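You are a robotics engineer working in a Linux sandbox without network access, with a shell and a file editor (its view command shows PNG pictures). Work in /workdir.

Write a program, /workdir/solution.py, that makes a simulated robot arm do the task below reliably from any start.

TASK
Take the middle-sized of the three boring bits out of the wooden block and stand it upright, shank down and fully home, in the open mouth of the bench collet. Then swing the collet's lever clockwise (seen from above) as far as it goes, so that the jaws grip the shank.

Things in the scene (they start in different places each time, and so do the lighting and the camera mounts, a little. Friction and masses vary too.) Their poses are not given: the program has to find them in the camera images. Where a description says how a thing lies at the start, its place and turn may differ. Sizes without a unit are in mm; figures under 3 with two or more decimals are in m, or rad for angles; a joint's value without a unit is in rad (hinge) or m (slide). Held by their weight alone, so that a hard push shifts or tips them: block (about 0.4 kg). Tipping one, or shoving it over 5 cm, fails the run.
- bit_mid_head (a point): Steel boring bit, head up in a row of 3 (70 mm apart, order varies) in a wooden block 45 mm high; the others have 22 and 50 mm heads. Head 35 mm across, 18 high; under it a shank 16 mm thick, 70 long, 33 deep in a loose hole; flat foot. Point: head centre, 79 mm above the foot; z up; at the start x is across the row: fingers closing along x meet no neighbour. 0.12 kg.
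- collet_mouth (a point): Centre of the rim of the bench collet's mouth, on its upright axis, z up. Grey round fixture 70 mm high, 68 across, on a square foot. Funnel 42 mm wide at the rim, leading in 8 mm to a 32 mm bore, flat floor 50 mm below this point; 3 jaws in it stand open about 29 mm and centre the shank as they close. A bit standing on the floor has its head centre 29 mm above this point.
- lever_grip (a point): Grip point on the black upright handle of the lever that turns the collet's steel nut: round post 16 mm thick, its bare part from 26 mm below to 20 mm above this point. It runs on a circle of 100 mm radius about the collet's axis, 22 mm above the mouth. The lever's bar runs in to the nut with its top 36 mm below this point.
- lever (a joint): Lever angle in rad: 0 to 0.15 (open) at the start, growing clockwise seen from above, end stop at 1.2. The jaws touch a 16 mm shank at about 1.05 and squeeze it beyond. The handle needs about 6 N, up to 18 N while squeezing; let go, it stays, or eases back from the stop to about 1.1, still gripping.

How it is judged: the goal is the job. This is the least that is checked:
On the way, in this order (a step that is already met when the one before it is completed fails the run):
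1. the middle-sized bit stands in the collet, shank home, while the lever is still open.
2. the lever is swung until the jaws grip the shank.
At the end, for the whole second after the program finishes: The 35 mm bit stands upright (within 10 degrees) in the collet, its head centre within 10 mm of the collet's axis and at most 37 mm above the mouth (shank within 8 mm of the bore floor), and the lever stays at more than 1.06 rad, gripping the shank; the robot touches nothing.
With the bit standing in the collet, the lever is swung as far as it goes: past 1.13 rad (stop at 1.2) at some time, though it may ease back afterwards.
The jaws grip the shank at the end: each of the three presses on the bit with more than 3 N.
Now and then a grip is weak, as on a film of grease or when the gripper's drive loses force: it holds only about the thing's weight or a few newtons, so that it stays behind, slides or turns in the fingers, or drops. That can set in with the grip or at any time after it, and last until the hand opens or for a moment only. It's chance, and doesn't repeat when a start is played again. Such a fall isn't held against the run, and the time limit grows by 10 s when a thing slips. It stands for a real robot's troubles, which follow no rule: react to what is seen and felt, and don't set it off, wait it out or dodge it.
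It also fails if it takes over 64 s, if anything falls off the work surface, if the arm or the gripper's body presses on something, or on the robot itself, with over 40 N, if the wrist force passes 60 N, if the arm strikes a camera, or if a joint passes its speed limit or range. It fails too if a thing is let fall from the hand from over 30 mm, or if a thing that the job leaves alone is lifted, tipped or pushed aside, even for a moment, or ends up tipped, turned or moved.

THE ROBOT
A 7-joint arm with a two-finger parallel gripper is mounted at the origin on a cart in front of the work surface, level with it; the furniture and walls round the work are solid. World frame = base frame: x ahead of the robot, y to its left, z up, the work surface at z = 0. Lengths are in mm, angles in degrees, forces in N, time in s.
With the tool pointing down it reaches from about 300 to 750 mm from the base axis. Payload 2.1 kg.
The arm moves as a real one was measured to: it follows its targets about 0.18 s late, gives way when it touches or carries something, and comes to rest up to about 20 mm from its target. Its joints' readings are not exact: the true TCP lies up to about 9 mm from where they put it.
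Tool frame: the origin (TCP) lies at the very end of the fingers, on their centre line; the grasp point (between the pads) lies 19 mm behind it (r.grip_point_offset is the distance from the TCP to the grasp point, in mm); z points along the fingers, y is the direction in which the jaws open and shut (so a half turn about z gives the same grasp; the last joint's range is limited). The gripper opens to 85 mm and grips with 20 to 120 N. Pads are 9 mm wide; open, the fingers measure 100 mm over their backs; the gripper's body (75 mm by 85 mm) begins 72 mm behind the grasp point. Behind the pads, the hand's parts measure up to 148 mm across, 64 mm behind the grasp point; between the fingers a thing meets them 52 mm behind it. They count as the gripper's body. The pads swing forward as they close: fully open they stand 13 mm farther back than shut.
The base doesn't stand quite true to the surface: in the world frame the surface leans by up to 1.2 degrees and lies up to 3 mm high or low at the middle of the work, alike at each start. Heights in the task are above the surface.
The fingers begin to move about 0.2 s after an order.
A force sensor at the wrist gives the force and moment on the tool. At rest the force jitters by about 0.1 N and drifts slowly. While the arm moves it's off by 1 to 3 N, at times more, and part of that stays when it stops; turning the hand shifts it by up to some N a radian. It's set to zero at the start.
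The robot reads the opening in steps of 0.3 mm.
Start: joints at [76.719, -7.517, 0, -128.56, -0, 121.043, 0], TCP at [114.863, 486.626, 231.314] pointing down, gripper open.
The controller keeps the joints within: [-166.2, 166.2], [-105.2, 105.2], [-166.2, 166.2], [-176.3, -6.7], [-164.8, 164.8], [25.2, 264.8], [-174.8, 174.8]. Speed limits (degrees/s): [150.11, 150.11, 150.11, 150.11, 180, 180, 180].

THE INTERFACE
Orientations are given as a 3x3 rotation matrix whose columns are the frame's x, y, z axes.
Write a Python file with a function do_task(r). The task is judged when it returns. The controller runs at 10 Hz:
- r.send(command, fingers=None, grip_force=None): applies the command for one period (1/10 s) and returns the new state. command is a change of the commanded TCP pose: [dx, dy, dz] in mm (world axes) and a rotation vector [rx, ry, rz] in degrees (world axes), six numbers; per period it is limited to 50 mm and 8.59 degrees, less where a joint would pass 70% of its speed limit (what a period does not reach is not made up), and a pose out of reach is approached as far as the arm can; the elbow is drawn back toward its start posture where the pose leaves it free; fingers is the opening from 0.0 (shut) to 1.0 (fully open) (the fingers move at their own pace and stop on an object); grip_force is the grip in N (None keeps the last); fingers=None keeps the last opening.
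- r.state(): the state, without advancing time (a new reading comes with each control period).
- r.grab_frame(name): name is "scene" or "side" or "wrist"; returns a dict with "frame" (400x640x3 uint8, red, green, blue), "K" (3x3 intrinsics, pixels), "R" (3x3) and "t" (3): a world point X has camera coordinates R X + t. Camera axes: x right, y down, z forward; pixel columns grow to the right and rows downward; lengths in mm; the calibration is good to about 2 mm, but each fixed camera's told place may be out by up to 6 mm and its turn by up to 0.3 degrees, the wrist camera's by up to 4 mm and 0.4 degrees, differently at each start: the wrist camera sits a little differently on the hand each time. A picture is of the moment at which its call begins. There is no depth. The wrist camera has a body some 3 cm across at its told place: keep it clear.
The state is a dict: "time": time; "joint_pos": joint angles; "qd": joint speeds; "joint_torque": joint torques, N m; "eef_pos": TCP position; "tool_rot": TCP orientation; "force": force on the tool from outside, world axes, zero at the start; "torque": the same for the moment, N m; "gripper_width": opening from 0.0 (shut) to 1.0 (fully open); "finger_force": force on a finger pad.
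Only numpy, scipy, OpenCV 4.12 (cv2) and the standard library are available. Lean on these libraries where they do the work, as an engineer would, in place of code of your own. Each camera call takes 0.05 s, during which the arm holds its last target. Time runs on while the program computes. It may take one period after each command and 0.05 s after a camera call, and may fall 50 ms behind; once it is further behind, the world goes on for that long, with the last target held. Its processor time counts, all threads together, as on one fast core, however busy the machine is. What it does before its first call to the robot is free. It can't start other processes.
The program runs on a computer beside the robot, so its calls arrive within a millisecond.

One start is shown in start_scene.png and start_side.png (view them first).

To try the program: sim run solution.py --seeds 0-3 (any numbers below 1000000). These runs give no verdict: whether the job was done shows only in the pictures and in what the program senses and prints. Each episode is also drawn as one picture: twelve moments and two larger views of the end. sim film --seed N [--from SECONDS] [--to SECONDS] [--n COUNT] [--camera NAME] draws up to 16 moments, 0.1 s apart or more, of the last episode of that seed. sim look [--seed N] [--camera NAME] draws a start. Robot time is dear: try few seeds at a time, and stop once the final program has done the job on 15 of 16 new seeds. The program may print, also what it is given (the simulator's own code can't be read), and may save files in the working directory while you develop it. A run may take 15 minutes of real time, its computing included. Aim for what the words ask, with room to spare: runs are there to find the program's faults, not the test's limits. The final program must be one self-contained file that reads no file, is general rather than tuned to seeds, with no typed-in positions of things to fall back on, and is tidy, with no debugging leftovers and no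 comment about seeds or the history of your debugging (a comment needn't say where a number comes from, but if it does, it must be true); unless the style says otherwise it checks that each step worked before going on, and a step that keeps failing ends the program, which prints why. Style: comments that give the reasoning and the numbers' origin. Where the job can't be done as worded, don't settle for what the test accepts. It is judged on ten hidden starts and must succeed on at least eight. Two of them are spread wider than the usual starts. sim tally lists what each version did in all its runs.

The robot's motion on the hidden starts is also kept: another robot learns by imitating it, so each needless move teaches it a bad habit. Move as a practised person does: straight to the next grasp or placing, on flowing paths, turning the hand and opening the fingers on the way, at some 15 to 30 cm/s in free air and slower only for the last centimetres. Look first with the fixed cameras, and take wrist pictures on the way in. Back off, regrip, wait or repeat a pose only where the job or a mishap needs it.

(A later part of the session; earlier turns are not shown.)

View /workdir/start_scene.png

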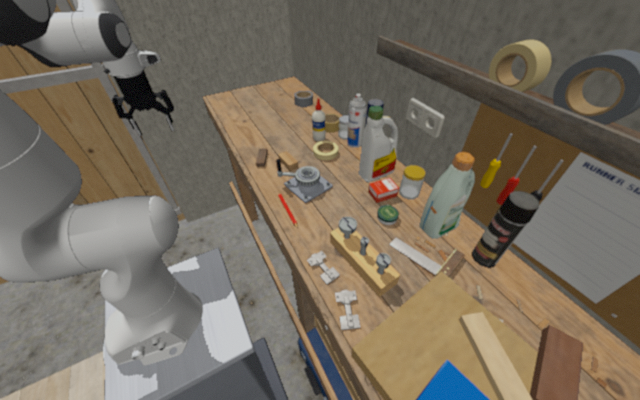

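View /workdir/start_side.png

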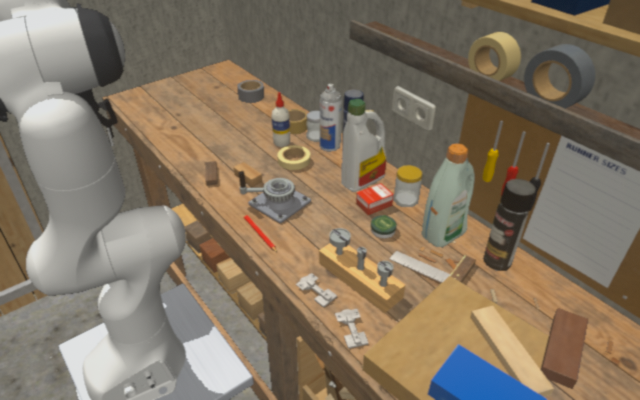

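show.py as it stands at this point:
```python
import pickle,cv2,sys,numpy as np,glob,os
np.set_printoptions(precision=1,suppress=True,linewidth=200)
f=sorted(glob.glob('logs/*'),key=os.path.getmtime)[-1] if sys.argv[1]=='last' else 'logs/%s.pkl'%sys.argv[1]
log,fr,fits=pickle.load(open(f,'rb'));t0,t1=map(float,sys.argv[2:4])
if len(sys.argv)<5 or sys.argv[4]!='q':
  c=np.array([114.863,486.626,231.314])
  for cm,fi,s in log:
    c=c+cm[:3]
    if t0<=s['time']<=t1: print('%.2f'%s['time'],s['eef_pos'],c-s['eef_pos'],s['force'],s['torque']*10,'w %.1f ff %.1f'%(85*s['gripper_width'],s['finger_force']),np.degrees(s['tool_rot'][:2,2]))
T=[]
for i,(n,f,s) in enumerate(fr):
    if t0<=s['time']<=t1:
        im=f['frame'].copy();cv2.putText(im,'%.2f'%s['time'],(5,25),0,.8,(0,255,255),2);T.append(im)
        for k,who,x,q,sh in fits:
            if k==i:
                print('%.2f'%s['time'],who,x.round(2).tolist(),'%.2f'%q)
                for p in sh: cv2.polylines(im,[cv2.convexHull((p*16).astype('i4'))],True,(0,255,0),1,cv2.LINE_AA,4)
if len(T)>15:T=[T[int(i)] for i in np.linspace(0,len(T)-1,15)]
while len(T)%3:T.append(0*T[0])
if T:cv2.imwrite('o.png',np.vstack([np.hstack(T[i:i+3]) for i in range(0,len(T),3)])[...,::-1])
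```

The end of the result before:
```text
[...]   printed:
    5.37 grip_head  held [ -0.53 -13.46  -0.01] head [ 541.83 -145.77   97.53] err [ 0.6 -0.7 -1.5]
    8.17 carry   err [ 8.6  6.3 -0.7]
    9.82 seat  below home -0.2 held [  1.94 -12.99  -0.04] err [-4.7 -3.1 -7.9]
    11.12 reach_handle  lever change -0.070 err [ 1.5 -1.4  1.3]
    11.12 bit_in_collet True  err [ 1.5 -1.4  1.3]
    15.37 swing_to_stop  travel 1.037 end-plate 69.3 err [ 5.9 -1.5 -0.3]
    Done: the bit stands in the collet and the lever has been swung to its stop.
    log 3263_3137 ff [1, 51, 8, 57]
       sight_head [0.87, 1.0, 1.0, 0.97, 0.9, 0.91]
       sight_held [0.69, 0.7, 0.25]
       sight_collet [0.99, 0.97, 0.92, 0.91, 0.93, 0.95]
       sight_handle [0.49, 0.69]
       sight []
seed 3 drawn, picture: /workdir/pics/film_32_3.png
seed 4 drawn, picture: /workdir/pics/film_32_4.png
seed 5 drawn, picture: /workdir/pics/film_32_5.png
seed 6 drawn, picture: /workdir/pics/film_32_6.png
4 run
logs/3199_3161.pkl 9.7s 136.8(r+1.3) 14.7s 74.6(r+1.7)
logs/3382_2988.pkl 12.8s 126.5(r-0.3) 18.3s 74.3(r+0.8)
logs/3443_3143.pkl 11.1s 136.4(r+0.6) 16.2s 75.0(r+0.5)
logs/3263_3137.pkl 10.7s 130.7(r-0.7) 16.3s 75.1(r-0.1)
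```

```bash
cd /workdir; python3 show.py 3382_2988 5.5 14.3 | cut -c1-150;  python3 show.py 3263_3137 3 5.5 | cut -c1-150; python3 show.py 3263_3137 10.5 17 | cut -c1-150;python3 show.py 3382_2988 5 19 q >/dev/null
```

View /workdir/o.png

```text
5.60 [516.4 -20.2 190.3] [ 4.6 33.3  6.6] [ 0.1 -0.1 -1.1] [-0.9  0.4 -0.1] w 32.7 ff 49.8 [0.8 0.6]
5.70 [516.3  -2.5 189.9] [ 7.6 34.7  7. ] [-1.4  1.  -0.1] [-1.4  0.6 -0. ] w 32.7 ff 49.8 [0.7 0.5]
5.80 [516.8  18.9 189.6] [ 9.5 32.8  7.2] [-1.   0.1 -2.1] [-0.7  0.7  0.1] w 32.7 ff 49.8 [0.6 0.4]
5.90 [518.2  40.3 189.6] [ 9.8 31.5  7.2] [-2.6  1.3 -1.3] [-0.4  0.5  0.1] w 32.7 ff 49.8 [0.5 0.3]
6.05 [520.8  68.8 189.4] [ 9.9 33.4  7.5] [-1.5 -0.2 -0.3] [-0.2  0.3  0. ] w 32.7 ff 49.8 [0.4 0.1]
6.15 [522.4  85.5 189.2] [10.2 36.9  7.6] [-1.6 -1.3 -1.9] [-1.4  0.3 -0. ] w 32.7 ff 49.8 [ 0.4 -0. ]
6.25 [524.2 105.5 189.5] [10.4 36.9  7.1] [-2.   1.3 -0.9] [-0.9  0.2  0. ] w 32.7 ff 49.8 [ 0.3 -0.1]
6.40 [526.6 136.  189.3] [11.4 32.3  2.1] [-0.3  2.4 -2.6] [-0.   0.2  0. ] w 32.7 ff 49.8 [ 0.3 -0.2]
6.55 [529.3 160.7 186.6] [13.1 18.1 -6.9] [-2.1  1.5 -1.4] [ 0.2 -0.   0.1] w 32.7 ff 49.8 [ 0.2 -0.2]
6.70 [530.8 176.1 178.3] [ 12.8   4.3 -10.9] [-1.9  2.2 -1.3] [ 0.4 -0.3  0.1] w 32.7 ff 49.8 [-0.3 -0.4]
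6.85 [532.  179.6 165.7] [13.3  1.  -2.4] [-1.8  0.4 -2.3] [-0.7 -0.4  0.1] w 32.7 ff 49.8 [-1.  -0.7]
7.00 [533.7 180.1 156. ] [14.8  1.8  6. ] [-1.2  0.2 -1.8] [-0.5 -0.3  0.1] w 32.7 ff 49.8 [-1.3 -0.8]
7.10 [535.4 180.6 153.6] [15.8  2.7  4.6] [-1.4  0.5 -1.7] [-0.6 -0.2  0.1] w 32.7 ff 49.8 [-1.2 -0.8]
7.20 [538.2 181.6 152.7] [15.2  3.1 -1.4] [-1.7  0.1 -1.2] [-0.7 -0.3  0.1] w 32.7 ff 49.8 [-0.8 -0.6]
7.30 [541.3 182.6 150.5] [13.7  3.  -8.7] [-1.7 -0.  -1.3] [-0.8 -0.1  0.1] w 32.7 ff 49.8 [-0.4 -0.5]
7.40 [544.5 183.7 145.5] [ 11.2   2.6 -13.9] [-2.   0.2 -1.4] [-0.8 -0.1  0.1] w 32.7 ff 49.8 [ 0.  -0.4]
7.50 [547.5 184.6 137.2] [  8.1   2.1 -16. ] [-0.6  0.2 -0.7] [-0.7 -0.2  0.1] w 32.7 ff 49.8 [ 0.3 -0.3]
7.60 [549.7 185.3 126.8] [  4.9   1.6 -15.7] [-2.1  0.3 -0.6] [0.2 0.8 0.2] w 32.7 ff 49.9 [ 0.3 -0.3]
7.70 [552.  186.8 125.6] [  1.   -0.  -23.2] [-4.9 -0.  11.5] [-1.  11.   0.1] w 32.7 ff 51.2 [ 0.7 -0.2]
7.80 [551.9 187.3 125.4] [  1.   -0.5 -22.1] [-6.1 -1.2 16.6] [-4.6 14.9  0.1] w 32.7 ff 51.8 [ 0.7 -0.2]
7.90 [552.  187.2 125.4] [ -1.9  -1.1 -18.4] [-6.  -0.5 16. ] [-3.2 14.   0.2] w 32.7 ff 51.8 [ 0.7 -0.2]
8.00 [552.  187.2 125.4] [ -5.4  -1.8 -13. ] [-5.8 -0.6 14.9] [-3.8 14.   0.2] w 32.7 ff 51.7 [ 0.7 -0.1]
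8.10 [551.7 187.3 125.5] [-8.7 -2.7 -5.5] [-4.   0.1 11. ] [-0.9  8.4  0.3] w 32.7 ff 51.2 [ 0.7 -0.1]
8.20 [550.8 187.6 125.6] [-11.4  -3.8   3.6] [-2.   0.7  5.4] [ 2.  -0.   0.1] w 32.7 ff 50.4 [0.6 0.1]
8.30 [550.  187.6 125.7] [-13.5  -4.6   8.3] [-1.4  0.8  2.5] [ 0.7 -2.   0.1] w 32.7 ff 50.1 [0.6 0.1]
8.40 [548.4 186.5 125.8] [-14.5  -4.3   9.2] [-1.5 -0.3  0.6] [-0.2 -1.   0.2] w 32.7 ff 49.9 [0.5 0.1]
8.50 [545.7 185.  125.7] [-14.3  -3.4  10.2] [-1.4  0.2  0.3] [-0.4 -1.   0.1] w 32.7 ff 49.9 [0.3 0.1]
8.60 [542.7 183.7 125.9] [-13.1  -2.2  13.6] [-1.3  0.4 -0.6] [-0.8 -0.5  0.1] w 32.7 ff 49.8 [0.1 0. ]
8.70 [539.7 183.3 126.4] [-11.1  -1.6  18.1] [-1.4  1.1 -1.7] [ 2.2 -1.5  0.1] w 32.7 ff 49.8 [-0.1  0. ]
8.80 [537.9 184.2 128.6] [-9.5 -2.2 20.5] [-1.4  1.2 -1.9] [ 1.7 -2.8  0.1] w 32.7 ff 49.7 [-0.2  0.1]
8.90 [536.1 184.  132.4] [-7.8 -2.  14.6] [-1.6 -0.2 -1.9] [-0.9  0.1  0.1] w 32.7 ff 49.8 [-0.4  0. ]
9.00 [535.3 183.7 136. ] [-6.2 -1.5  9.4] [-1.1 -0.2 -1.2] [-0.9 -0.2  0.1] w 32.7 ff 49.8 [-0.4  0. ]
9.10 [535.1 183.4 137. ] [-4.9 -1.1  3.1] [-1.4  0.4 -1. ] [-0.8 -0.3  0.1] w 32.7 ff 49.8 [-0.4  0.1]
9.20 [533.6 182.8 135.6] [-2.3 -0.1 -2.9] [-1.6  0.2 -1.2] [-0.8 -0.4  0.1] w 32.7 ff 49.8 [-0.5 -0. ]
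9.30 [531.6 182.1 133.5] [ 1.2  1.  -9. ] [-2.7 -0.5  5.3] [-2.9  2.5  0.3] w 32.7 ff 50.5 [-0.7 -0.1]
9.40 [532.2 182.1 133.4] [ 2.6  1.6 -8.8] [-2.9 -0.4  6.5] [-2.5  4.1  0.2] w 32.7 ff 50.7 [-0.6 -0. ]
9.50 [533.  182.3 133.2] [ 3.3  1.6 -6.3] [-2.3 -0.4  5.4] [-1.2  3.4  0.1] w 32.7 ff 50.6 [-0.4  0. ]
9.60 [534.1 183.  131.7] [ 3.1  0.6 -1.3] [-1.2  0.7  1. ] [ 1.9 -3.   0. ] w 32.7 ff 50.0 [-0.2  0.1]
9.70 [535.7 184.  129.6] [ 1.9 -1.   5.1] [-0.9  1.   0.6] [ 2.8 -4.  -0. ] w 32.7 ff 50.0 [0.1 0.2]
9.80 [536.  184.1 129.4] [ 1.6 -2.  10.6] [-0.7  1.2  0.3] [ 3.  -3.8 -0.1] w 32.7 ff 49.9 [0.1 0.2]
9.90 [536.3 183.9 129.5] [ 1.5 -2.5 13.5] [-1.2  0.8 -0.1] [ 1.7 -1.8  0. ] w 32.7 ff 49.9 [0.1 0.2]
10.00 [536.7 183.3 129.8] [ 1.2 -2.5 14. ] [-1.6  0.5 -1.2] [ 0.4 -0.9  0.1] w 32.7 ff 49.8 [0.2 0.2]
10.10 [537.1 182.5 130.3] [ 0.6 -2.3 15. ] [-1.3  0.7 -1.2] [-0.1 -0.2  0.1] w 32.7 ff 49.8 [0.2 0.3]
10.20 [537.5 181.8 130.9] [-0.1 -2.1 17.6] [-1.9  0.2 -1.1] [-0.5 -0.2  0.2] w 32.7 ff 49.8 [0.3 0.3]
10.30 [537.2 181.3 131.9] [-0.3 -1.9 20.2] [-2.  -0.3 -1.3] [-1.  -0.   0.1] w 32.7 ff 49.8 [0.2 0.3]
10.40 [536.6 180.8 134.3] [-0.2 -1.6 20.9] [-1.8  0.5 -2.1] [-1.  -0.   0.2] w 32.7 ff 49.8 [0.1 0.2]
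10.50 [536.2 180.7 137.7] [ 0.  -1.5 18.1] [-2.5  0.3 -0.6] [-0.9  0.   0.1] w 32.7 ff 49.8 [-0.   0.2]
10.60 [535.9 180.6 140.9] [ 0.2 -1.5 11.8] [-1.7  0.2 -1.1] [-0.9  0.   0.1] w 32.7 ff 49.8 [-0.   0.2]
10.70 [535.9 180.6 142.1] [ 0.1 -1.5  4. ] [-1.4  0.1 -0.8] [-0.8 -0.5  0.1] w 32.7 ff 49.8 [0.  0.2]
10.80 [535.8 180.6 141.8] [ 0.2 -1.5 -4.2] [-1.8  0.3 -1.1] [-1.  -0.2  0.1] w 32.7 ff 49.8 [-0.   0.2]
10.90 [534.8 180.3 139.6] [  1.1  -1.2 -11.1] [-2.  -0.2 -1. ] [-0.7 -0.4  0.1] w 32.7 ff 49.8 [-0.2  0.1]
11.00 [532.8 179.7 133.8] [  3.4  -0.5 -14.7] [-0.9 -0.1 -0.9] [-0.9  0.   0.1] w 32.7 ff 49.8 [-0.7 -0. ]
11.10 [534.8 180.6 132.3] [  2.2  -1.1 -22. ] [-0.5  1.3  2.5] [ 3.8 -4.4 -0. ] w 32.7 ff 50.1 [-0.3  0.1]
11.20 [538.3 183.3 126.7] [ -1.   -3.8 -24.5] [-0.4  2.1  1.1] [ 0.4 -2.3  0.1] w 32.7 ff 49.9 [0.3 0.3]
11.30 [539.8 184.3 123.7] [ -3.2  -5.5 -28.1] [-0.8  2.   0.5] [ 7.4 -3.7 -0. ] w 32.7 ff 49.9 [0.6 0.4]
11.40 [538.6 185.  113. ] [ -2.1  -6.2 -20.8] [-0.1  3.5 -1.4] [ 9.  -5.8 -0.1] w 32.3 ff 49.9 [0.5 0.4]
11.50 [538.2 185.7  99.4] [ -1.7  -6.9 -10.3] [ 0.2  2.8 -1.5] [ 7.2 -7.9 -0.1] w 32.3 ff 49.9 [0.4 0.3]
11.60 [538.4 185.6  89.1] [-1.9 -6.9 -3.2] [ 0.6  2.5 -1.7] [ 7.7 -7.9 -0.1] w 32.3 ff 49.9 [0.2 0.2]
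11.70 [538.6 185.6  83.6] [-2.1 -6.9 -0.9] [-2.7  0.3 20.7] [0.6 3.1 0.2] w 32.7 ff 52.5 [0.1 0.2]
11.80 [539.  185.3  83.8] [-2.5 -6.6  0.9] [-1.5  1.8  2.2] [ 5.3 -1.9  0. ] w 32.3 ff 50.3 [0.2 0.2]
11.90 [539.  185.3  83.8] [-2.5 -6.6  7.1] [-1.4  1.5  2.1] [ 5.  -1.7  0.1] w 32.3 ff 50.3 [0.2 0.2]
12.00 [538.7 184.8  83.4] [-2.2 -6.1  9.4] [-1.6  0.5 -0.2] [-0.8  0.2  0.1] w 45.9 ff 0.0 [0.1 0.2]
12.10 [539.  184.1  83.4] [-3.  -4.9  9.8] [-1.9 -0.   0.2] [-0.8 -0.1  0.1] w 60.8 ff 0.0 [0.1 0.2]
12.20 [539.1 183.8  83.4] [-7.6 -2.4 11.3] [-1.9  0.1 -0.3] [-0.9 -0.1  0.1] w 63.9 ff 0.0 [0.1 0.2]
12.30 [538.9 184.2  83.6] [-16.6   3.7  14. ] [-1.6  0.  -0.1] [-1.  -0.4  0.1] w 63.9 ff 0.0 [0.1 0.2]
12.40 [536.  186.4  84.3] [-27.2  11.8  15.5] [-0.8 -0.2  0.3] [-1.3 -0.6  0.1] w 63.9 ff 0.0 [0.  0.3]
12.50 [528.6 192.3  85.8] [-34.7  18.1  14.5] [-0.2 -0.8 -0. ] [-1.3 -0.8  0. ] w 63.9 ff 0.0 [-0.1  0.3]
12.60 [516.2 202.9  87.7] [-36.8  19.9  12.7] [-1.3 -0.5  0. ] [-1.3 -0.6  0.1] w 63.9 ff 0.0 [-0.4  0.4]
12.70 [500.2 216.8  89.5] [-33.4  16.9  11.1] [-1.2  1.6 -0.6] [-0.7 -0.3  0.1] w 63.9 ff 0.0 [-0.7  0.4]
12.80 [483.3 231.   90.8] [-25.    9.9   9.8] [-1.9  0.1  0.1] [-0.3  0.1  0.2] w 63.9 ff 0.0 [-1.   0.3]
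12.95 [463.3 245.8  92.1] [-7.4  0.   8.4] [-1.5  1.7 -0.1] [0.1 0.4 0.2] w 63.9 ff 0.0 [-1.3  0.2]
13.05 [457.1 249.4  92.8] [ 3.3 -0.1  7.7] [-2.2  0.5 -0.2] [-0.4  0.4  0.2] w 63.9 ff 0.0 [-1.4  0.1]
13.15 [456.2 250.8  93.3] [10.4  2.4  6.9] [-1.1  0.3 -0.6] [-0.5 -0.4  0.2] w 63.9 ff 0.0 [-1.3  0.1]
13.25 [457.7 251.5  93.8] [13.2  4.5  6.1] [-2.2 -0.3 -0.5] [-0.8 -0.2  0. ] w 63.9 ff 0.0 [-1.   0.2]
13.35 [459.5 252.7  94.6] [13.2  4.5  4.9] [-1.6 -0.5  0.8] [-0.8 -0.2  0.1] w 63.9 ff 0.0 [-0.6  0.2]
13.45 [461.2 254.3  95.8] [13.4  4.2  3.2] [-1.4  0.2 -0.1] [-0.7 -0.   0.1] w 63.9 ff 0.0 [-0.2  0.2]
13.60 [463.3 256.4  96.6] [14.   4.   1.3] [-1.6  0.1 -1.2] [-0.7  0.   0.1] w 63.9 ff 0.0 [0.  0.2]
13.70 [464.8 257.3  96.3] [15.1  4.9  0.1] [-1.8  0.2 -0.1] [-0.7  0.2  0.1] w 63.9 ff 0.0 [0.1 0.2]
13.80 [466.9 258.5  95.5] [15.3  5.2 -0.5] [-2.1 -0.2  0.4] [-0.7  0.1  0.2] w 63.9 ff 0.0 [0.1 0.2]
13.90 [469.3 260.1  94.1] [14.5  4.8 -0.2] [-1.7  0.1 -0.5] [-0.7  0.1  0.1] w 63.9 ff 0.0 [0.1 0.1]
14.00 [471.6 261.7  92.3] [13.3  4.   0.7] [-1.9  0.7  0.1] [-0.6 -0.   0.1] w 63.9 ff 0.0 [0.1 0.1]
14.10 [473.4 263.1  90.7] [11.8  2.9  2. ] [-2.   0.7 -0.3] [-0.5 -0.1  0.1] w 63.9 ff 0.0 [0.1 0.1]
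14.20 [474.7 264.   89.4] [10.3  1.9  3.5] [-1.5  0.6 -0.8] [-0.6  0.   0. ] w 63.9 ff 0.0 [0.  0.1]
14.30 [475.5 264.5  88.8] [9.  1.  4.6] [-1.2  0.4 -0.5] [-0.5 -0.1  0.1] w 50.7 ff 0.0 [0. 0.]
5.90 sight_held [4.16, -16.45, -0.0] 0.19
6.25 sight_collet [540.09, 187.4, 73.84, 0.05] 0.96
6.40 sight_collet [540.72, 187.14, 74.64, 0.05] 0.95
6.55 sight_collet [541.19, 187.11, 74.31, 0.05] 0.89
6.70 sight_collet [541.41, 187.21, 74.5, 0.05] 0.72
6.85 sight_collet [541.28, 187.67, 74.15, 0.05] 0.72
12.80 sight_handle [2.22, -0.29] 0.47
3.12 [490.3 -62.2 205.9] [ 43.8 -55.5 -27. ] [-0.2  1.   1.2] [-1.   0.4 -0.1] w 63.9 ff 0.0 [0.4 1.5]
3.27 [511.9 -95.  186.7] [ 31.9 -50.4 -24.3] [-0.7 -1.2  1.2] [-1.4  0.  -0.2] w 63.9 ff 0.0 [0.3 1.7]
3.42 [ 527.3 -128.8  166.6] [ 17.6 -21.1 -18.8] [-0.4  0.1  1.6] [-1.8 -0.3 -0.2] w 63.9 ff 0.0 [-0.  1.]
3.57 [ 533.1 -148.   148.3] [ 10.8  -1.  -14.4] [-0.5 -1.9 -0.7] [-1.6  0.1 -0.1] w 63.9 ff 0.0 [-0.6  0.1]
3.72 [ 535.2 -149.5  134.1] [ 10.4   1.7 -18.3] [-0.8  0.  -0.3] [-0.6  0.5 -0.1] w 63.9 ff 0.0 [-0.9 -0.4]
3.87 [ 539.7 -146.1  121.8] [  7.9  -0.7 -23.9] [-0.4  0.4 -0.6] [-0.1  0.3 -0.1] w 63.9 ff 0.0 [-0.7 -0.4]
3.97 [ 542.5 -144.5  111.5] [  5.9  -2.3 -21.2] [0.1 1.4 0.4] [-0.   0.1 -0.1] w 63.9 ff 0.0 [-0.5 -0.3]
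4.07 [ 543.9 -144.3   99.1] [  4.4  -3.1 -12.2] [-1.1 -0.1 -0.2] [-0.2  0.2 -0.1] w 63.9 ff 0.0 [-0.3 -0.3]
4.17 [ 544.  -145.5   88.6] [ 3.8 -2.4 -2.4] [-0.4  0.7 -0.9] [-0.2  0.4 -0.1] w 63.9 ff 0.0 [-0.4 -0.4]
4.27 [ 543.8 -146.8   82.5] [ 3.4 -1.3  3.4] [-0.3  0.4  0.2] [-0.4  0.4 -0.1] w 63.9 ff 0.0 [-0.5 -0.4]
4.37 [ 544.1 -147.2   80.6] [ 2.6 -0.5  5.6] [-0.2  0.7  0.1] [-0.2  0.4 -0. ] w 63.9 ff 0.0 [-0.4 -0.2]
4.47 [ 544.6 -147.8   79.5] [1.4 0.4 7.3] [-0.4 -0.2  0.2] [-0.4  0.5 -0.1] w 63.9 ff 0.0 [-0.3 -0. ]
4.57 [ 545.2 -147.8   78.5] [0.1 1.1 9.1] [-0.3 -0.   0.4] [-0.5  0.4 -0. ] w 63.9 ff 0.0 [-0.1  0.2]
4.67 [ 545.8 -147.1   78. ] [-1.5  0.9 10.8] [-0.6 -0.4  0.5] [-0.6  0.4 -0.1] w 63.9 ff 0.0 [0.  0.4]
4.77 [ 546.3 -146.    78.3] [-3.1  0.2 11.8] [-0.3 -0.4  0.2] [-0.5  0.5 -0.2] w 63.9 ff 0.0 [0.1 0.6]
4.87 [ 546.2 -145.4   79.3] [-4.3 -0.4 11.9] [-0.1  0.3  0.2] [-0.4  0.4 -0.1] w 63.9 ff 0.0 [0.2 0.7]
4.97 [ 545.5 -145.1   80.7] [-4.7 -0.8 11.4] [-0.3  0.2  0.4] [-0.5  0.5 -0.2] w 63.9 ff 0.0 [0.2 0.7]
5.07 [ 544.3 -145.1   82.2] [-4.6 -0.9 10.4] [-0.3  0.1  0.2] [-0.4  0.5 -0.1] w 50.7 ff 0.0 [0.2 0.6]
5.17 [ 543.  -145.3   83.4] [-3.2 -0.8  9.2] [-1.5  0.3  1.3] [0.1 4.  0. ] w 35.8 ff 0.7 [0.2 0.5]
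5.27 [ 542.4 -145.3   84.7] [-2.7 -0.8  7.9] [-0.8 -0.2 -0.8] [-0.7  0.4 -0.1] w 32.3 ff 51.4 [0.3 0.5]
5.37 [ 541.2 -145.    84.1] [-1.5 -1.   8.6] [-0.5  0.1 -0.8] [-0.6  0.6 -0.1] w 32.3 ff 51.4 [0.2 0.6]
5.47 [ 541.2 -144.9   83.9] [-1.4 -1.1  9.6] [-0.3  0.4  0.4] [-0.5  0.1 -0.1] w 32.3 ff 51.7 [0.2 0.6]
3.12 sight_head [544.06, -148.36, 99.85] 1.00
3.27 sight_head [542.65, -147.41, 100.25] 1.00
3.42 sight_head [541.8, -146.63, 97.96] 0.97
3.57 sight_head [541.64, -145.79, 97.29] 0.90
3.72 sight_head [541.73, -145.39, 97.33] 0.91
10.52 [469.2 271.7  85.5] [-24.1  19.5  10.4] [-3.8  0.6 -0.1] [-1.   0.7  0. ] w 63.9 ff 0.0 [-1.6  2. ]
10.67 [449.8 293.4  86.5] [-13.7   8.    9.5] [-5.3 -0.4 -0.3] [-0.2  1.5  0.1] w 63.9 ff 0.0 [-1.2  1.5]
10.82 [437.9 305.1  87.6] [-1.9 -1.4  8.5] [-4.8  0.1  0.1] [-0.4  1.4  0.1] w 63.9 ff 0.0 [-0.9  1.1]
10.92 [434.8 308.   88.1] [ 4.1 -3.2  8.2] [-5.3  0.2  0.6] [-0.7  1.4 -0. ] w 63.9 ff 0.0 [-0.8  1. ]
11.02 [434.8 308.4  88.3] [ 5.6 -4.3  8.4] [-4.9  0.1  0.6] [-0.8  1.   0. ] w 63.9 ff 0.0 [-0.6  0.9]
11.12 [435.8 307.3  88.3] [ 4.8 -4.3  8.6] [-4.1 -0.   0.8] [-0.8  0.9 -0.1] w 63.9 ff 0.0 [-0.5  0.8]
11.27 [437.3 305.2  88.3] [ 3.7 -2.6  9. ] [-4.2 -0.6  0.4] [-0.8  0.8 -0. ] w 63.9 ff 0.0 [-0.3  0.5]
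11.37 [437.8 304.5  88.2] [ 3.7 -1.4  9.4] [-4.2 -0.2 -0.2] [-0.8  0.9 -0.1] w 63.9 ff 0.0 [-0.2  0.3]
11.47 [437.9 304.3  88.2] [ 3.9 -0.4  9.8] [-4.3 -0.1  0.7] [-0.8  0.9 -0. ] w 63.9 ff 0.0 [-0.1  0.2]
11.57 [437.7 304.6  88.2] [ 4.4  0.1 10.2] [-4.2 -0.4  0.4] [-0.7  1.  -0.1] w 63.9 ff 0.0 [0.  0.1]
11.67 [437.3 305.2  88.2] [ 5.2  0.2 10.6] [-3.7 -0.3  0.5] [-0.7  1.  -0.1] w 63.9 ff 0.0 [ 0.1 -0. ]
11.77 [436.9 305.8  88.3] [ 6.   0.2 11. ] [-3.6  0.1  0.4] [-0.6  1.  -0.1] w 63.9 ff 0.0 [ 0.1 -0. ]
11.87 [436.8 306.2  88.5] [ 6.7  0.2 11.1] [-3.9 -0.1 -0. ] [-0.6  1.2 -0.1] w 63.9 ff 0.0 [ 0.1 -0. ]
11.97 [437.3 306.4  88.8] [ 6.8  0.3 11.1] [-4.5 -0.4  0.3] [-0.5  1.1 -0.1] w 63.9 ff 0.0 [ 0.2 -0. ]
12.07 [438.1 306.7  89.4] [ 6.5  0.2 10.7] [-4.7 -0.1  0.2] [-0.6  1.1 -0.1] w 50.7 ff 0.0 [ 0.3 -0. ]
12.17 [438.9 306.8  90. ] [ 5.7  0.1 10.2] [-4.   0.1  0.1] [-0.6  1.1 -0.1] w 35.8 ff 0.0 [0.3 0. ]
12.27 [439.5 306.9  90.3] [ 5.1 -0.   9.8] [-4.5 -0.1  0.3] [-0.7  1.1 -0.1] w 20.8 ff 0.0 [0.4 0. ]
12.37 [439.5 306.8  90.9] [5.1 0.1 9.3] [-4.7  1.1 -1.4] [ 3.1  6.3 -0.1] w 11.8 ff 59.7 [ 0.4 -0. ]
12.47 [439.4 306.8  90.8] [5.1 0.1 9.3] [-3.8 -0.1 -0.8] [-2.4  1.5 -0.2] w 11.8 ff 60.4 [ 0.4 -0. ]
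12.57 [439.5 306.8  90.8] [5.8 0.6 9.3] [-4.2  0.  -0.9] [-1.1  3.  -0.3] w 11.8 ff 60.3 [ 0.4 -0. ]
12.67 [439.5 306.8  90.8] [10.2  3.6  9.3] [-4.6 -0.4 -0.3] [-1.2  3.2 -0. ] w 11.8 ff 60.3 [ 0.4 -0.1]
12.77 [439.6 306.9  90.9] [20.7  9.8  9.2] [-6.4 -1.6 -1.3] [-4.8  8.7  1. ] w 11.8 ff 60.0 [ 0.5 -0.1]
12.87 [440.3 307.3  91. ] [31.3 14.4  9.2] [-9.3 -1.1 -2.6] [-4.7 11.5  3. ] w 11.8 ff 59.8 [ 0.4 -0.2]
12.97 [445.  310.4  90.9] [35.3 13.7  9.2] [-8.8 -1.7 -1.8] [-4.1 14.1  2.1] w 11.8 ff 59.8 [ 0.3 -0.3]
13.07 [452.1 314.5  90.9] [37.1 11.2  9.3] [-7.9 -1.9 -1.6] [-2.8 17.   0.8] w 11.8 ff 59.8 [ 0.3 -0.4]
13.17 [460.  318.   90.8] [38.3  8.5  9.3] [-8.4  1.  -1.1] [-0.5 18.8  0.1] w 11.8 ff 59.8 [ 0.3 -0.5]
13.27 [468.2 320.9  90.8] [39.2  5.6  9.3] [-10.3   0.3  -1.9] [ 1.  19.8 -0.5] w 11.8 ff 59.9 [ 0.4 -0.6]
13.37 [476.6 323.   90.8] [39.9  2.7  9.4] [-9.9  0.5 -0.9] [ 2.7 20.  -0.6] w 11.8 ff 59.8 [ 0.4 -0.6]
13.47 [485.2 324.3  90.7] [40.2 -0.3  9.4] [-9.9  1.5 -1. ] [ 4.2 19.9 -0.9] w 11.8 ff 59.7 [ 0.4 -0.5]
13.57 [494.1 324.9  90.7] [40.1 -3.3  9.4] [-9.2  2.3 -0.6] [ 5.2 20.  -1.2] w 11.8 ff 59.7 [ 0.4 -0.4]
13.67 [502.8 324.6  90.7] [39.8 -6.3  9.4] [-7.9  2.5 -1.8] [ 6.3 19.6 -1.3] w 11.8 ff 59.7 [ 0.5 -0.3]
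13.77 [511.6 323.5  90.7] [39.3 -9.1  9.4] [-7.5  3.6  0.3] [ 7.3 19.4 -1.5] w 11.8 ff 59.7 [ 0.5 -0.2]
13.87 [520.1 321.6  90.7] [ 37.6 -11.3   9.4] [-6.9  2.5 -0.1] [ 8.1 19.  -1.6] w 11.8 ff 59.7 [ 0.5 -0.1]
13.97 [527.3 319.4  90.8] [ 35.8 -12.6   9.4] [-9.7  3.9 -0.8] [10.8 25.6 -0.8] w 11.8 ff 60.0 [ 0.5 -0. ]
14.07 [530.7 318.   90.8] [ 37.5 -14.4   9.3] [-10.8   4.4  -0.1] [11.1 26.7  1.5] w 11.8 ff 60.9 [ 0.1 -0. ]
14.17 [533.2 316.9  90.8] [ 41.2 -16.8   9.3] [-11.8   4.8   1. ] [11.9 29.7  2.5] w 11.8 ff 61.4 [-0.1 -0.1]
14.27 [534.9 316.   90.9] [ 47.1 -20.2   9.3] [-13.7   4.8   0.3] [12.9 33.9  2.4] w 11.8 ff 61.8 [-0.3 -0.1]
14.37 [536.  315.4  90.9] [ 53.9 -23.9   9.2] [-17.1   6.1   1.9] [16.  42.6  2.5] w 11.8 ff 62.3 [-0.7 -0.2]
14.47 [536.1 315.1  90.9] [ 61.7 -28.    9.2] [-20.5   8.2   1.2] [21.  50.5  2.8] w 11.8 ff 63.0 [-1.3 -0.2]
14.57 [536.3 314.8  90.9] [ 69.4 -32.1   9.2] [-23.7   8.7   2.1] [22.8 58.4  3.2] w 11.8 ff 64.0 [-2.  -0.3]
14.67 [536.4 314.5  90.9] [ 77.2 -36.2   9.2] [-27.2   9.3   1.6] [25.2 67.1  3.3] w 11.8 ff 64.7 [-2.7 -0.3]
14.77 [536.4 314.3  90.9] [ 74.6 -34.5   9.3] [-29.6  10.6   3.4] [27.5 73.4  3.1] w 11.8 ff 65.8 [-3.5 -0.3]
14.87 [536.2 314.3  90.8] [ 60.3 -26.5   9.3] [-28.3   9.    4. ] [23.  69.8  3. ] w 11.8 ff 66.4 [-4.  -0.3]
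14.97 [535.8 314.7  90.7] [ 36.3 -13.6   9.4] [-24.4   3.6   5.5] [ 8.3 58.1  3.6] w 11.8 ff 66.8 [-4.  -0.3]
15.07 [535.3 315.   90.7] [16.  -2.6  9.5] [-16.    0.8   5.2] [-0.2 37.1  2.8] w 11.8 ff 65.4 [-3.7 -0.6]
15.17 [535.  315.4  90.7] [8.6 1.3 9.4] [-8.7 -1.7  2. ] [-8.5 16.9  0.7] w 11.8 ff 62.5 [-2.5 -1. ]
15.27 [533.8 316.2  90.7] [9.4 0.7 9.5] [-6.3 -1.8  1. ] [-7.4 13.1 -0.1] w 11.8 ff 61.2 [-1.4 -1.1]
15.37 [533.5 317.7  89.9] [ 9.7 -0.8 10.2] [-0.7 -0.5 -0.2] [-0.8  2.4  0.3] w 25.0 ff 0.3 [-0.7 -0.9]
15.47 [538.3 320.   91.1] [ 4.9 -3.1  9.8] [ 0.5 -0.4  0.1] [-0.  -0.4  0.1] w 39.9 ff 0.0 [ 0.3 -0.4]
15.57 [540.2 320.9  91.8] [ 2.8 -4.8 13.9] [ 0.4 -0.   0.1] [-0.3 -0.1  0.1] w 54.2 ff 0.0 [ 0.7 -0.2]
15.67 [540.7 321.1  92.9] [ 1.6 -6.  23.1] [ 0.6 -0.1 -0.2] [-0.4  0.4  0.1] w 54.9 ff 0.0 [ 0.8 -0.2]
15.77 [542.3 321.4  96.9] [-0.9 -7.4 33. ] [ 0.8 -1.4 -1.1] [-0.2  0.4  0.2] w 54.9 ff 0.0 [1.1 0. ]
15.87 [543.3 321.1 105.3] [-3.2 -8.3 37.8] [ 1.2 -1.3 -1.1] [-0.3 -0.1  0.1] w 54.9 ff 0.0 [1.3 0.2]
15.97 [542.2 319.4 117.6] [-3.7 -7.7 33.6] [ 0.2 -0.3  0.5] [-0.4  0.3  0.1] w 54.9 ff 0.0 [1.2 0.3]
16.07 [540.5 317.5 131.4] [-3.2 -6.4 22.5] [-0.1  0.3  0.9] [-0.4  0.2  0.1] w 54.9 ff 0.0 [1.  0.3]
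16.17 [538.7 315.9 142.2] [-2.2 -4.9 11.9] [-0.1 -0.9  0.9] [-0.5  0.1  0.2] w 54.9 ff 0.0 [0.8 0.3]
16.27 [537.  314.9 147.3] [-0.9 -3.5  6.5] [ 1.1 -0.9  0.5] [-0.5  0.1  0.2] w 54.9 ff 0.0 [0.6 0.2]
10.67 sight_handle [2.19, 2.5] 0.49
16.27 sight_handle [1.23, 1.1] 0.69
```

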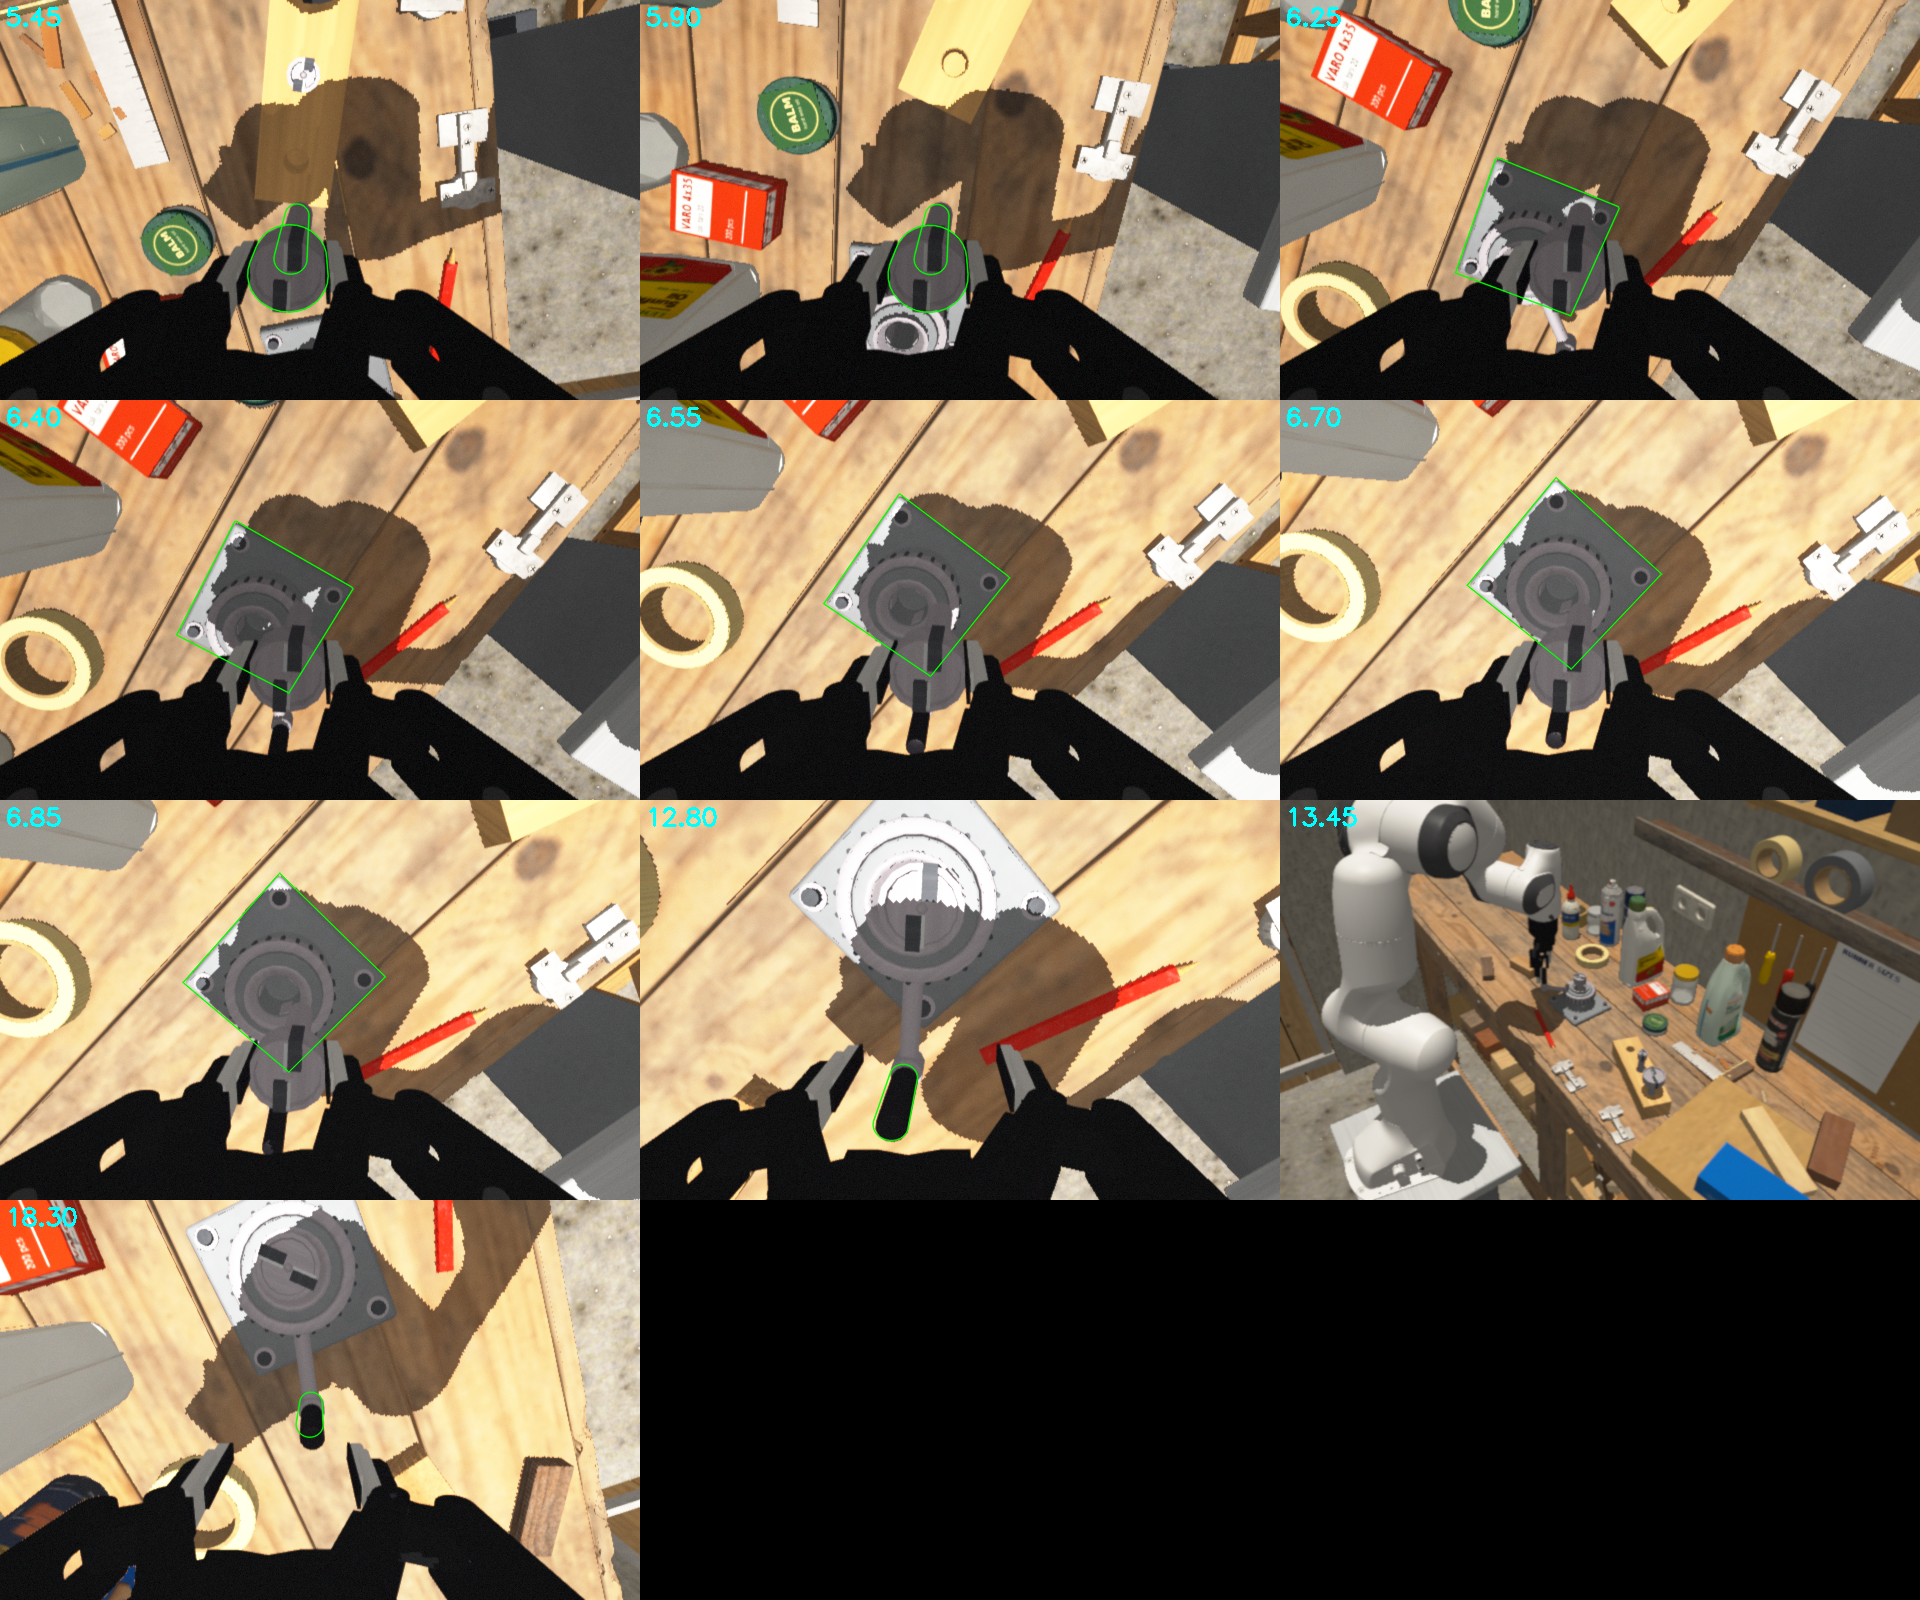

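```bash
cd /workdir; cat > model.py <<'E'
import pickle,glob,numpy as np
from scipy.spatial.transform import Rotation as Ro
DH=[(0,.333,0),(0,0,-np.pi/2),(0,.316,np.pi/2),(.0825,0,np.pi/2),(-.0825,.384,-np.pi/2),(0,0,np.pi/2),(.088,0,np.pi/2)]
def fk(q,L=.107+.17):
    T=np.eye(4);Z=[];O=[]
    for (a,d,al),t in zip(DH,q):
        c,s,ca,sa=np.cos(t),np.sin(t),np.cos(al),np.sin(al)
        T=T@np.array([[c,-s,0,a],[s*ca,c*ca,-sa,-d*sa],[s*sa,c*sa,ca,d*ca],[0,0,0,1]]);Z.append(T[:3,2]);O.append(T[:3,3])
    p=T[:3,3]+L*T[:3,2];Z=np.array(Z)
    return p,T[:3,:3],np.vstack([np.cross(Z,p-np.array(O)).T,Z.T])
Q0=np.radians([76.719,-7.517,0,-128.56,0,121.043,0])
L0=.277+(fk(Q0)[0][2]-.231314)
def load(f):
    log=pickle.load(open(f,'rb'))[0]
    q=Q0.copy();p,R,_=fk(q,L0);out=[]
    for c,fi,s in log:
        p=p+np.array(c[:3])/1e3;R=Ro.from_rotvec(c[3:],degrees=True).as_matrix()@R
        for _ in range(4):
            a,B,J=fk(q,L0);e=np.r_[p-a,Ro.from_matrix(R@B.T).as_rotvec()];Ji=np.linalg.pinv(J)
            q=q+Ji@e
            n=np.linalg.svd(J)[2][-1];q=q+n*(np.radians(s['joint_pos'][2])-q[2])/n[2]
        out.append((s['time'],q.copy(),np.radians(s['joint_pos']),np.radians(s['qd']),s['gripper_width'],s['force']))
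    return [np.array(x) for x in zip(*out)]
if __name__=='__main__':
    np.set_printoptions(precision=2,suppress=True,linewidth=200)
    print(L0,fk(Q0,L0)[:2])
    t,qc,q,qd,w,F=load('logs/3263_3137.pkl')
    for i in range(3,95,2):
        d=np.array([np.interp(t[i]-.15,t,qc[:,j]) for j in range(7)])-q[i]
        print('%.2f'%t[i],np.degrees(q[i,2]).round(1),np.degrees(qd[i]).round(0),np.degrees(d))
E
python3 model.py; which gcc cc; python3 -c "import numba"
```

```text
0.2984258060945656 (array([0.11, 0.49, 0.23]), array([[ 0.23,  0.97,  0.  ],
       [ 0.97, -0.23,  0.  ],
       [ 0.  ,  0.  , -1.  ]]))
0.72 -0.9 [ -6.  -8.  -8. -12.  -0.  -0. -13.] [-1.83 -2.78  0.73 -2.17 -0.03  0.25 -1.71]
0.92 -3.4 [-15. -26. -16. -26.  -6.  -0. -27.] [-3.38 -4.77  1.98 -3.76  0.11  0.42 -2.46]
1.12 -6.7 [-17. -29. -16. -26.  -9.   0. -28.] [-3.45 -4.47  2.49 -3.51  0.35  0.16 -2.43]
1.32 -9.9 [-19. -24. -16. -20. -12.  -2. -28.] [-3.49 -3.72  2.4  -2.69  0.49 -0.4  -2.67]
1.52 -13.1 [-22. -17. -17. -13. -12.  -3. -32.] [-3.78 -3.17  2.43 -2.04  0.7  -0.63 -3.03]
1.72 -16.5 [-24. -11. -17.  -6. -12.  -3. -34.] [-4.   -2.59  2.51 -1.54  0.86 -0.68 -3.26]
1.92 -19.8 [-25.  -3. -17.   0. -10.  -0. -36.] [-4.07 -1.87  2.54 -1.02  0.94 -0.68 -3.37]
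2.12 -23.2 [-24.  -0. -17.   1.  -7.  -0. -37.] [-3.98 -0.69  2.51  0.18  1.01 -0.62 -3.46]
2.32 -26.6 [-21.   4. -17.  10.  -3.   0. -38.] [-3.92  1.68  2.55  1.65  1.17 -0.19 -3.6 ]
2.52 -29.9 [-18.  18. -16.  18.  -0.   2. -39.] [-3.7   3.49  2.49  2.49  1.4   0.37 -3.59]
2.72 -33.2 [-15.  28. -16.  23.   7.   6. -40.] [-3.56  4.15  2.43  3.06  2.58  0.23 -3.85]
2.97 -37.0 [-11.  36. -13.  21.  20.  10. -38.] [-3.58  5.    2.22  3.53  2.9   0.4  -4.13]
3.27 -40.7 [-20.  51.  -6.  26.  35.  10. -48.] [-3.42  6.11  1.53  4.65  2.97  0.13 -4.37]
3.57 -40.2 [-11.  19.   7.   4.   8.   9.  -9.] [ 0.42  1.91 -0.65  1.7   2.16  0.25 -2.29]
3.87 -36.5 [-10.  11.  13.  -0.   8.  11.  -4.] [ 1.71  1.58 -2.07  0.2   3.12  1.34 -3.11]
4.07 -33.3 [-16.  13.  17.  -2.   6.  15.  -5.] [ 2.04  1.31 -2.46  0.02  3.32  1.15 -3.33]
4.27 -30.4 [-13.   3.  12.  -0.   0.   4.  -0.] [ 1.68 -0.15 -2.1  -0.22  2.7   0.66 -2.99]
4.47 -28.2 [-11.   0.  10.   0.   0.   2.   0.] [ 1.32 -0.92 -1.61 -0.68  1.69  0.67 -2.41]
4.67 -26.2 [-9. -1. 10.  0.  0.  1. -0.] [ 1.28 -1.67 -1.47 -1.22  0.69  0.69 -1.81]
4.87 -24.5 [-8. -4.  8. -2. -6.  0. -0.] [ 1.15 -2.11 -1.32 -1.65 -0.19  0.81 -0.9 ]
5.07 -22.9 [-7. -4.  7. -3. -6. -0. -0.] [ 1.04 -2.1  -1.13 -1.72 -0.6   0.9   0.26]
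5.27 -21.5 [-8. -2.  8. -2. -4. -0.  2.] [ 1.06 -1.83 -1.08 -1.59 -0.79  0.93  1.16]
5.47 -20.0 [-7. -0.  7. -0. -3.  1.  2.] [ 1.1  -1.78 -1.13 -1.41 -0.73  0.89  1.21]
5.67 -18.7 [-5. -2.  5. -0. -7. -0.  8.] [ 0.92 -2.08 -0.97 -1.3  -0.85  0.46  1.33]
5.87 -17.8 [ -3. -16.   4.   1. -12. -15.  13.] [ 0.44 -3.04 -0.63 -0.4  -1.31 -1.96  1.76]
6.07 -17.0 [ -5. -23.   4.  10.  -9. -32.   8.] [ 0.35 -2.67 -0.6   0.54 -1.42 -2.62  1.8 ]
6.27 -15.8 [ -2. -16.   8.   3.  -5. -18.   0.] [ 1.14 -1.24 -0.95  0.56 -1.33 -1.76  1.84]
6.52 -12.0 [ 6. -3. 16. -5. -2.  0. -0.] [ 4.07 -1.91 -2.7  -1.44 -1.55 -0.51  1.36]
6.72 -8.3 [14. -6. 19. -9.  0. -0.  0.] [ 3.95 -2.87 -2.87 -1.94 -1.15 -0.41 -0.26]
6.97 -3.9 [11. -5. 13. -5.  0. -0. -3.] [ 2.99 -2.61 -2.48 -1.55 -0.4  -0.5  -1.98]
7.17 -0.8 [16. -0. 16.  0. -0. -0. -7.] [ 3.17 -2.02 -2.32 -0.96  0.27 -0.75 -1.8 ]
7.42 2.9 [13.  0. 11.  0.  0. -0. -4.] [ 2.68 -0.6  -2.13  0.8   0.98 -1.32 -2.58]
7.72 6.1 [ 9.  9.  6.  4.  0. -0. -4.] [ 1.75  1.65 -1.38  2.2   0.9  -0.4  -2.59]
8.02 6.2 [ 0.  7. -2. -0. -0.  6. -5.] [-0.86  0.35  0.25  0.75  0.76  0.57 -1.95]
8.32 5.8 [-0.  1. -1.  2.  2.  1. -4.] [-0.56  0.33  0.13  1.45  1.23  0.07 -2.02]
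8.52 5.7 [ 0.  3. -0. -0.  3.  6. -4.] [-0.39  0.69  0.03  1.37  1.17  0.29 -1.86]
8.72 5.7 [ 0. 11. -0. -0.  1. 12. -2.] [-0.26  0.87  0.01  0.87  1.13  0.83 -1.74]
8.92 5.6 [ 2. 13. -1. -1.  1. 10. -0.] [-0.24  0.28  0.1   0.06  1.05  1.15 -1.59]
9.12 5.3 [ 2. 10. -1. -4.  0. 13.  0.] [-0.34 -0.39  0.2  -0.48  0.87  1.19 -1.4 ]
9.32 5.1 [ 1.  5. -1. -1.  0.  6. -0.] [-0.36 -0.68  0.2  -0.48  0.84  0.98 -1.4 ]
9.52 4.9 [ 1. -0. -1. -0. -0.  0. -0.] [-0.32 -0.11  0.16 -0.61  0.89  1.48 -1.48]
9.72 4.7 [ 1. -0. -1. -0.  0. -0.  0.] [-0.32  0.27  0.14 -0.68  0.92  1.92 -1.54]
9.92 4.5 [ 1. -0. -1. -0.  0.  0.  0.] [-0.32 -0.79  0.15 -0.44  1.01  0.66 -1.55]
10.12 4.3 [ 3. -0. -0. -0. -0. -0.  0.] [-0.1  -1.16  0.1  -0.8   0.94  0.72 -1.15]
10.32 4.3 [14. -3. -0. -7. -0.  5. 13.] [ 0.7  -2.33  0.   -2.18  0.14  1.15  1.28]
10.52 4.7 [ 19.  -7.   4. -10.  -5.   5.  28.] [ 1.15 -2.79 -0.34 -2.52 -1.11  1.13  2.43]
which: no gcc in (/usr/local/sbin:/usr/local/bin:/usr/sbin:/usr/bin:/sbin:/bin)
which: no cc in (/usr/local/sbin:/usr/local/bin:/usr/sbin:/usr/bin:/sbin:/bin)
Traceback (most recent call last):
  File "<string>", line 1, in <module>
    import numba
ModuleNotFoundError: No module named 'numba'
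```

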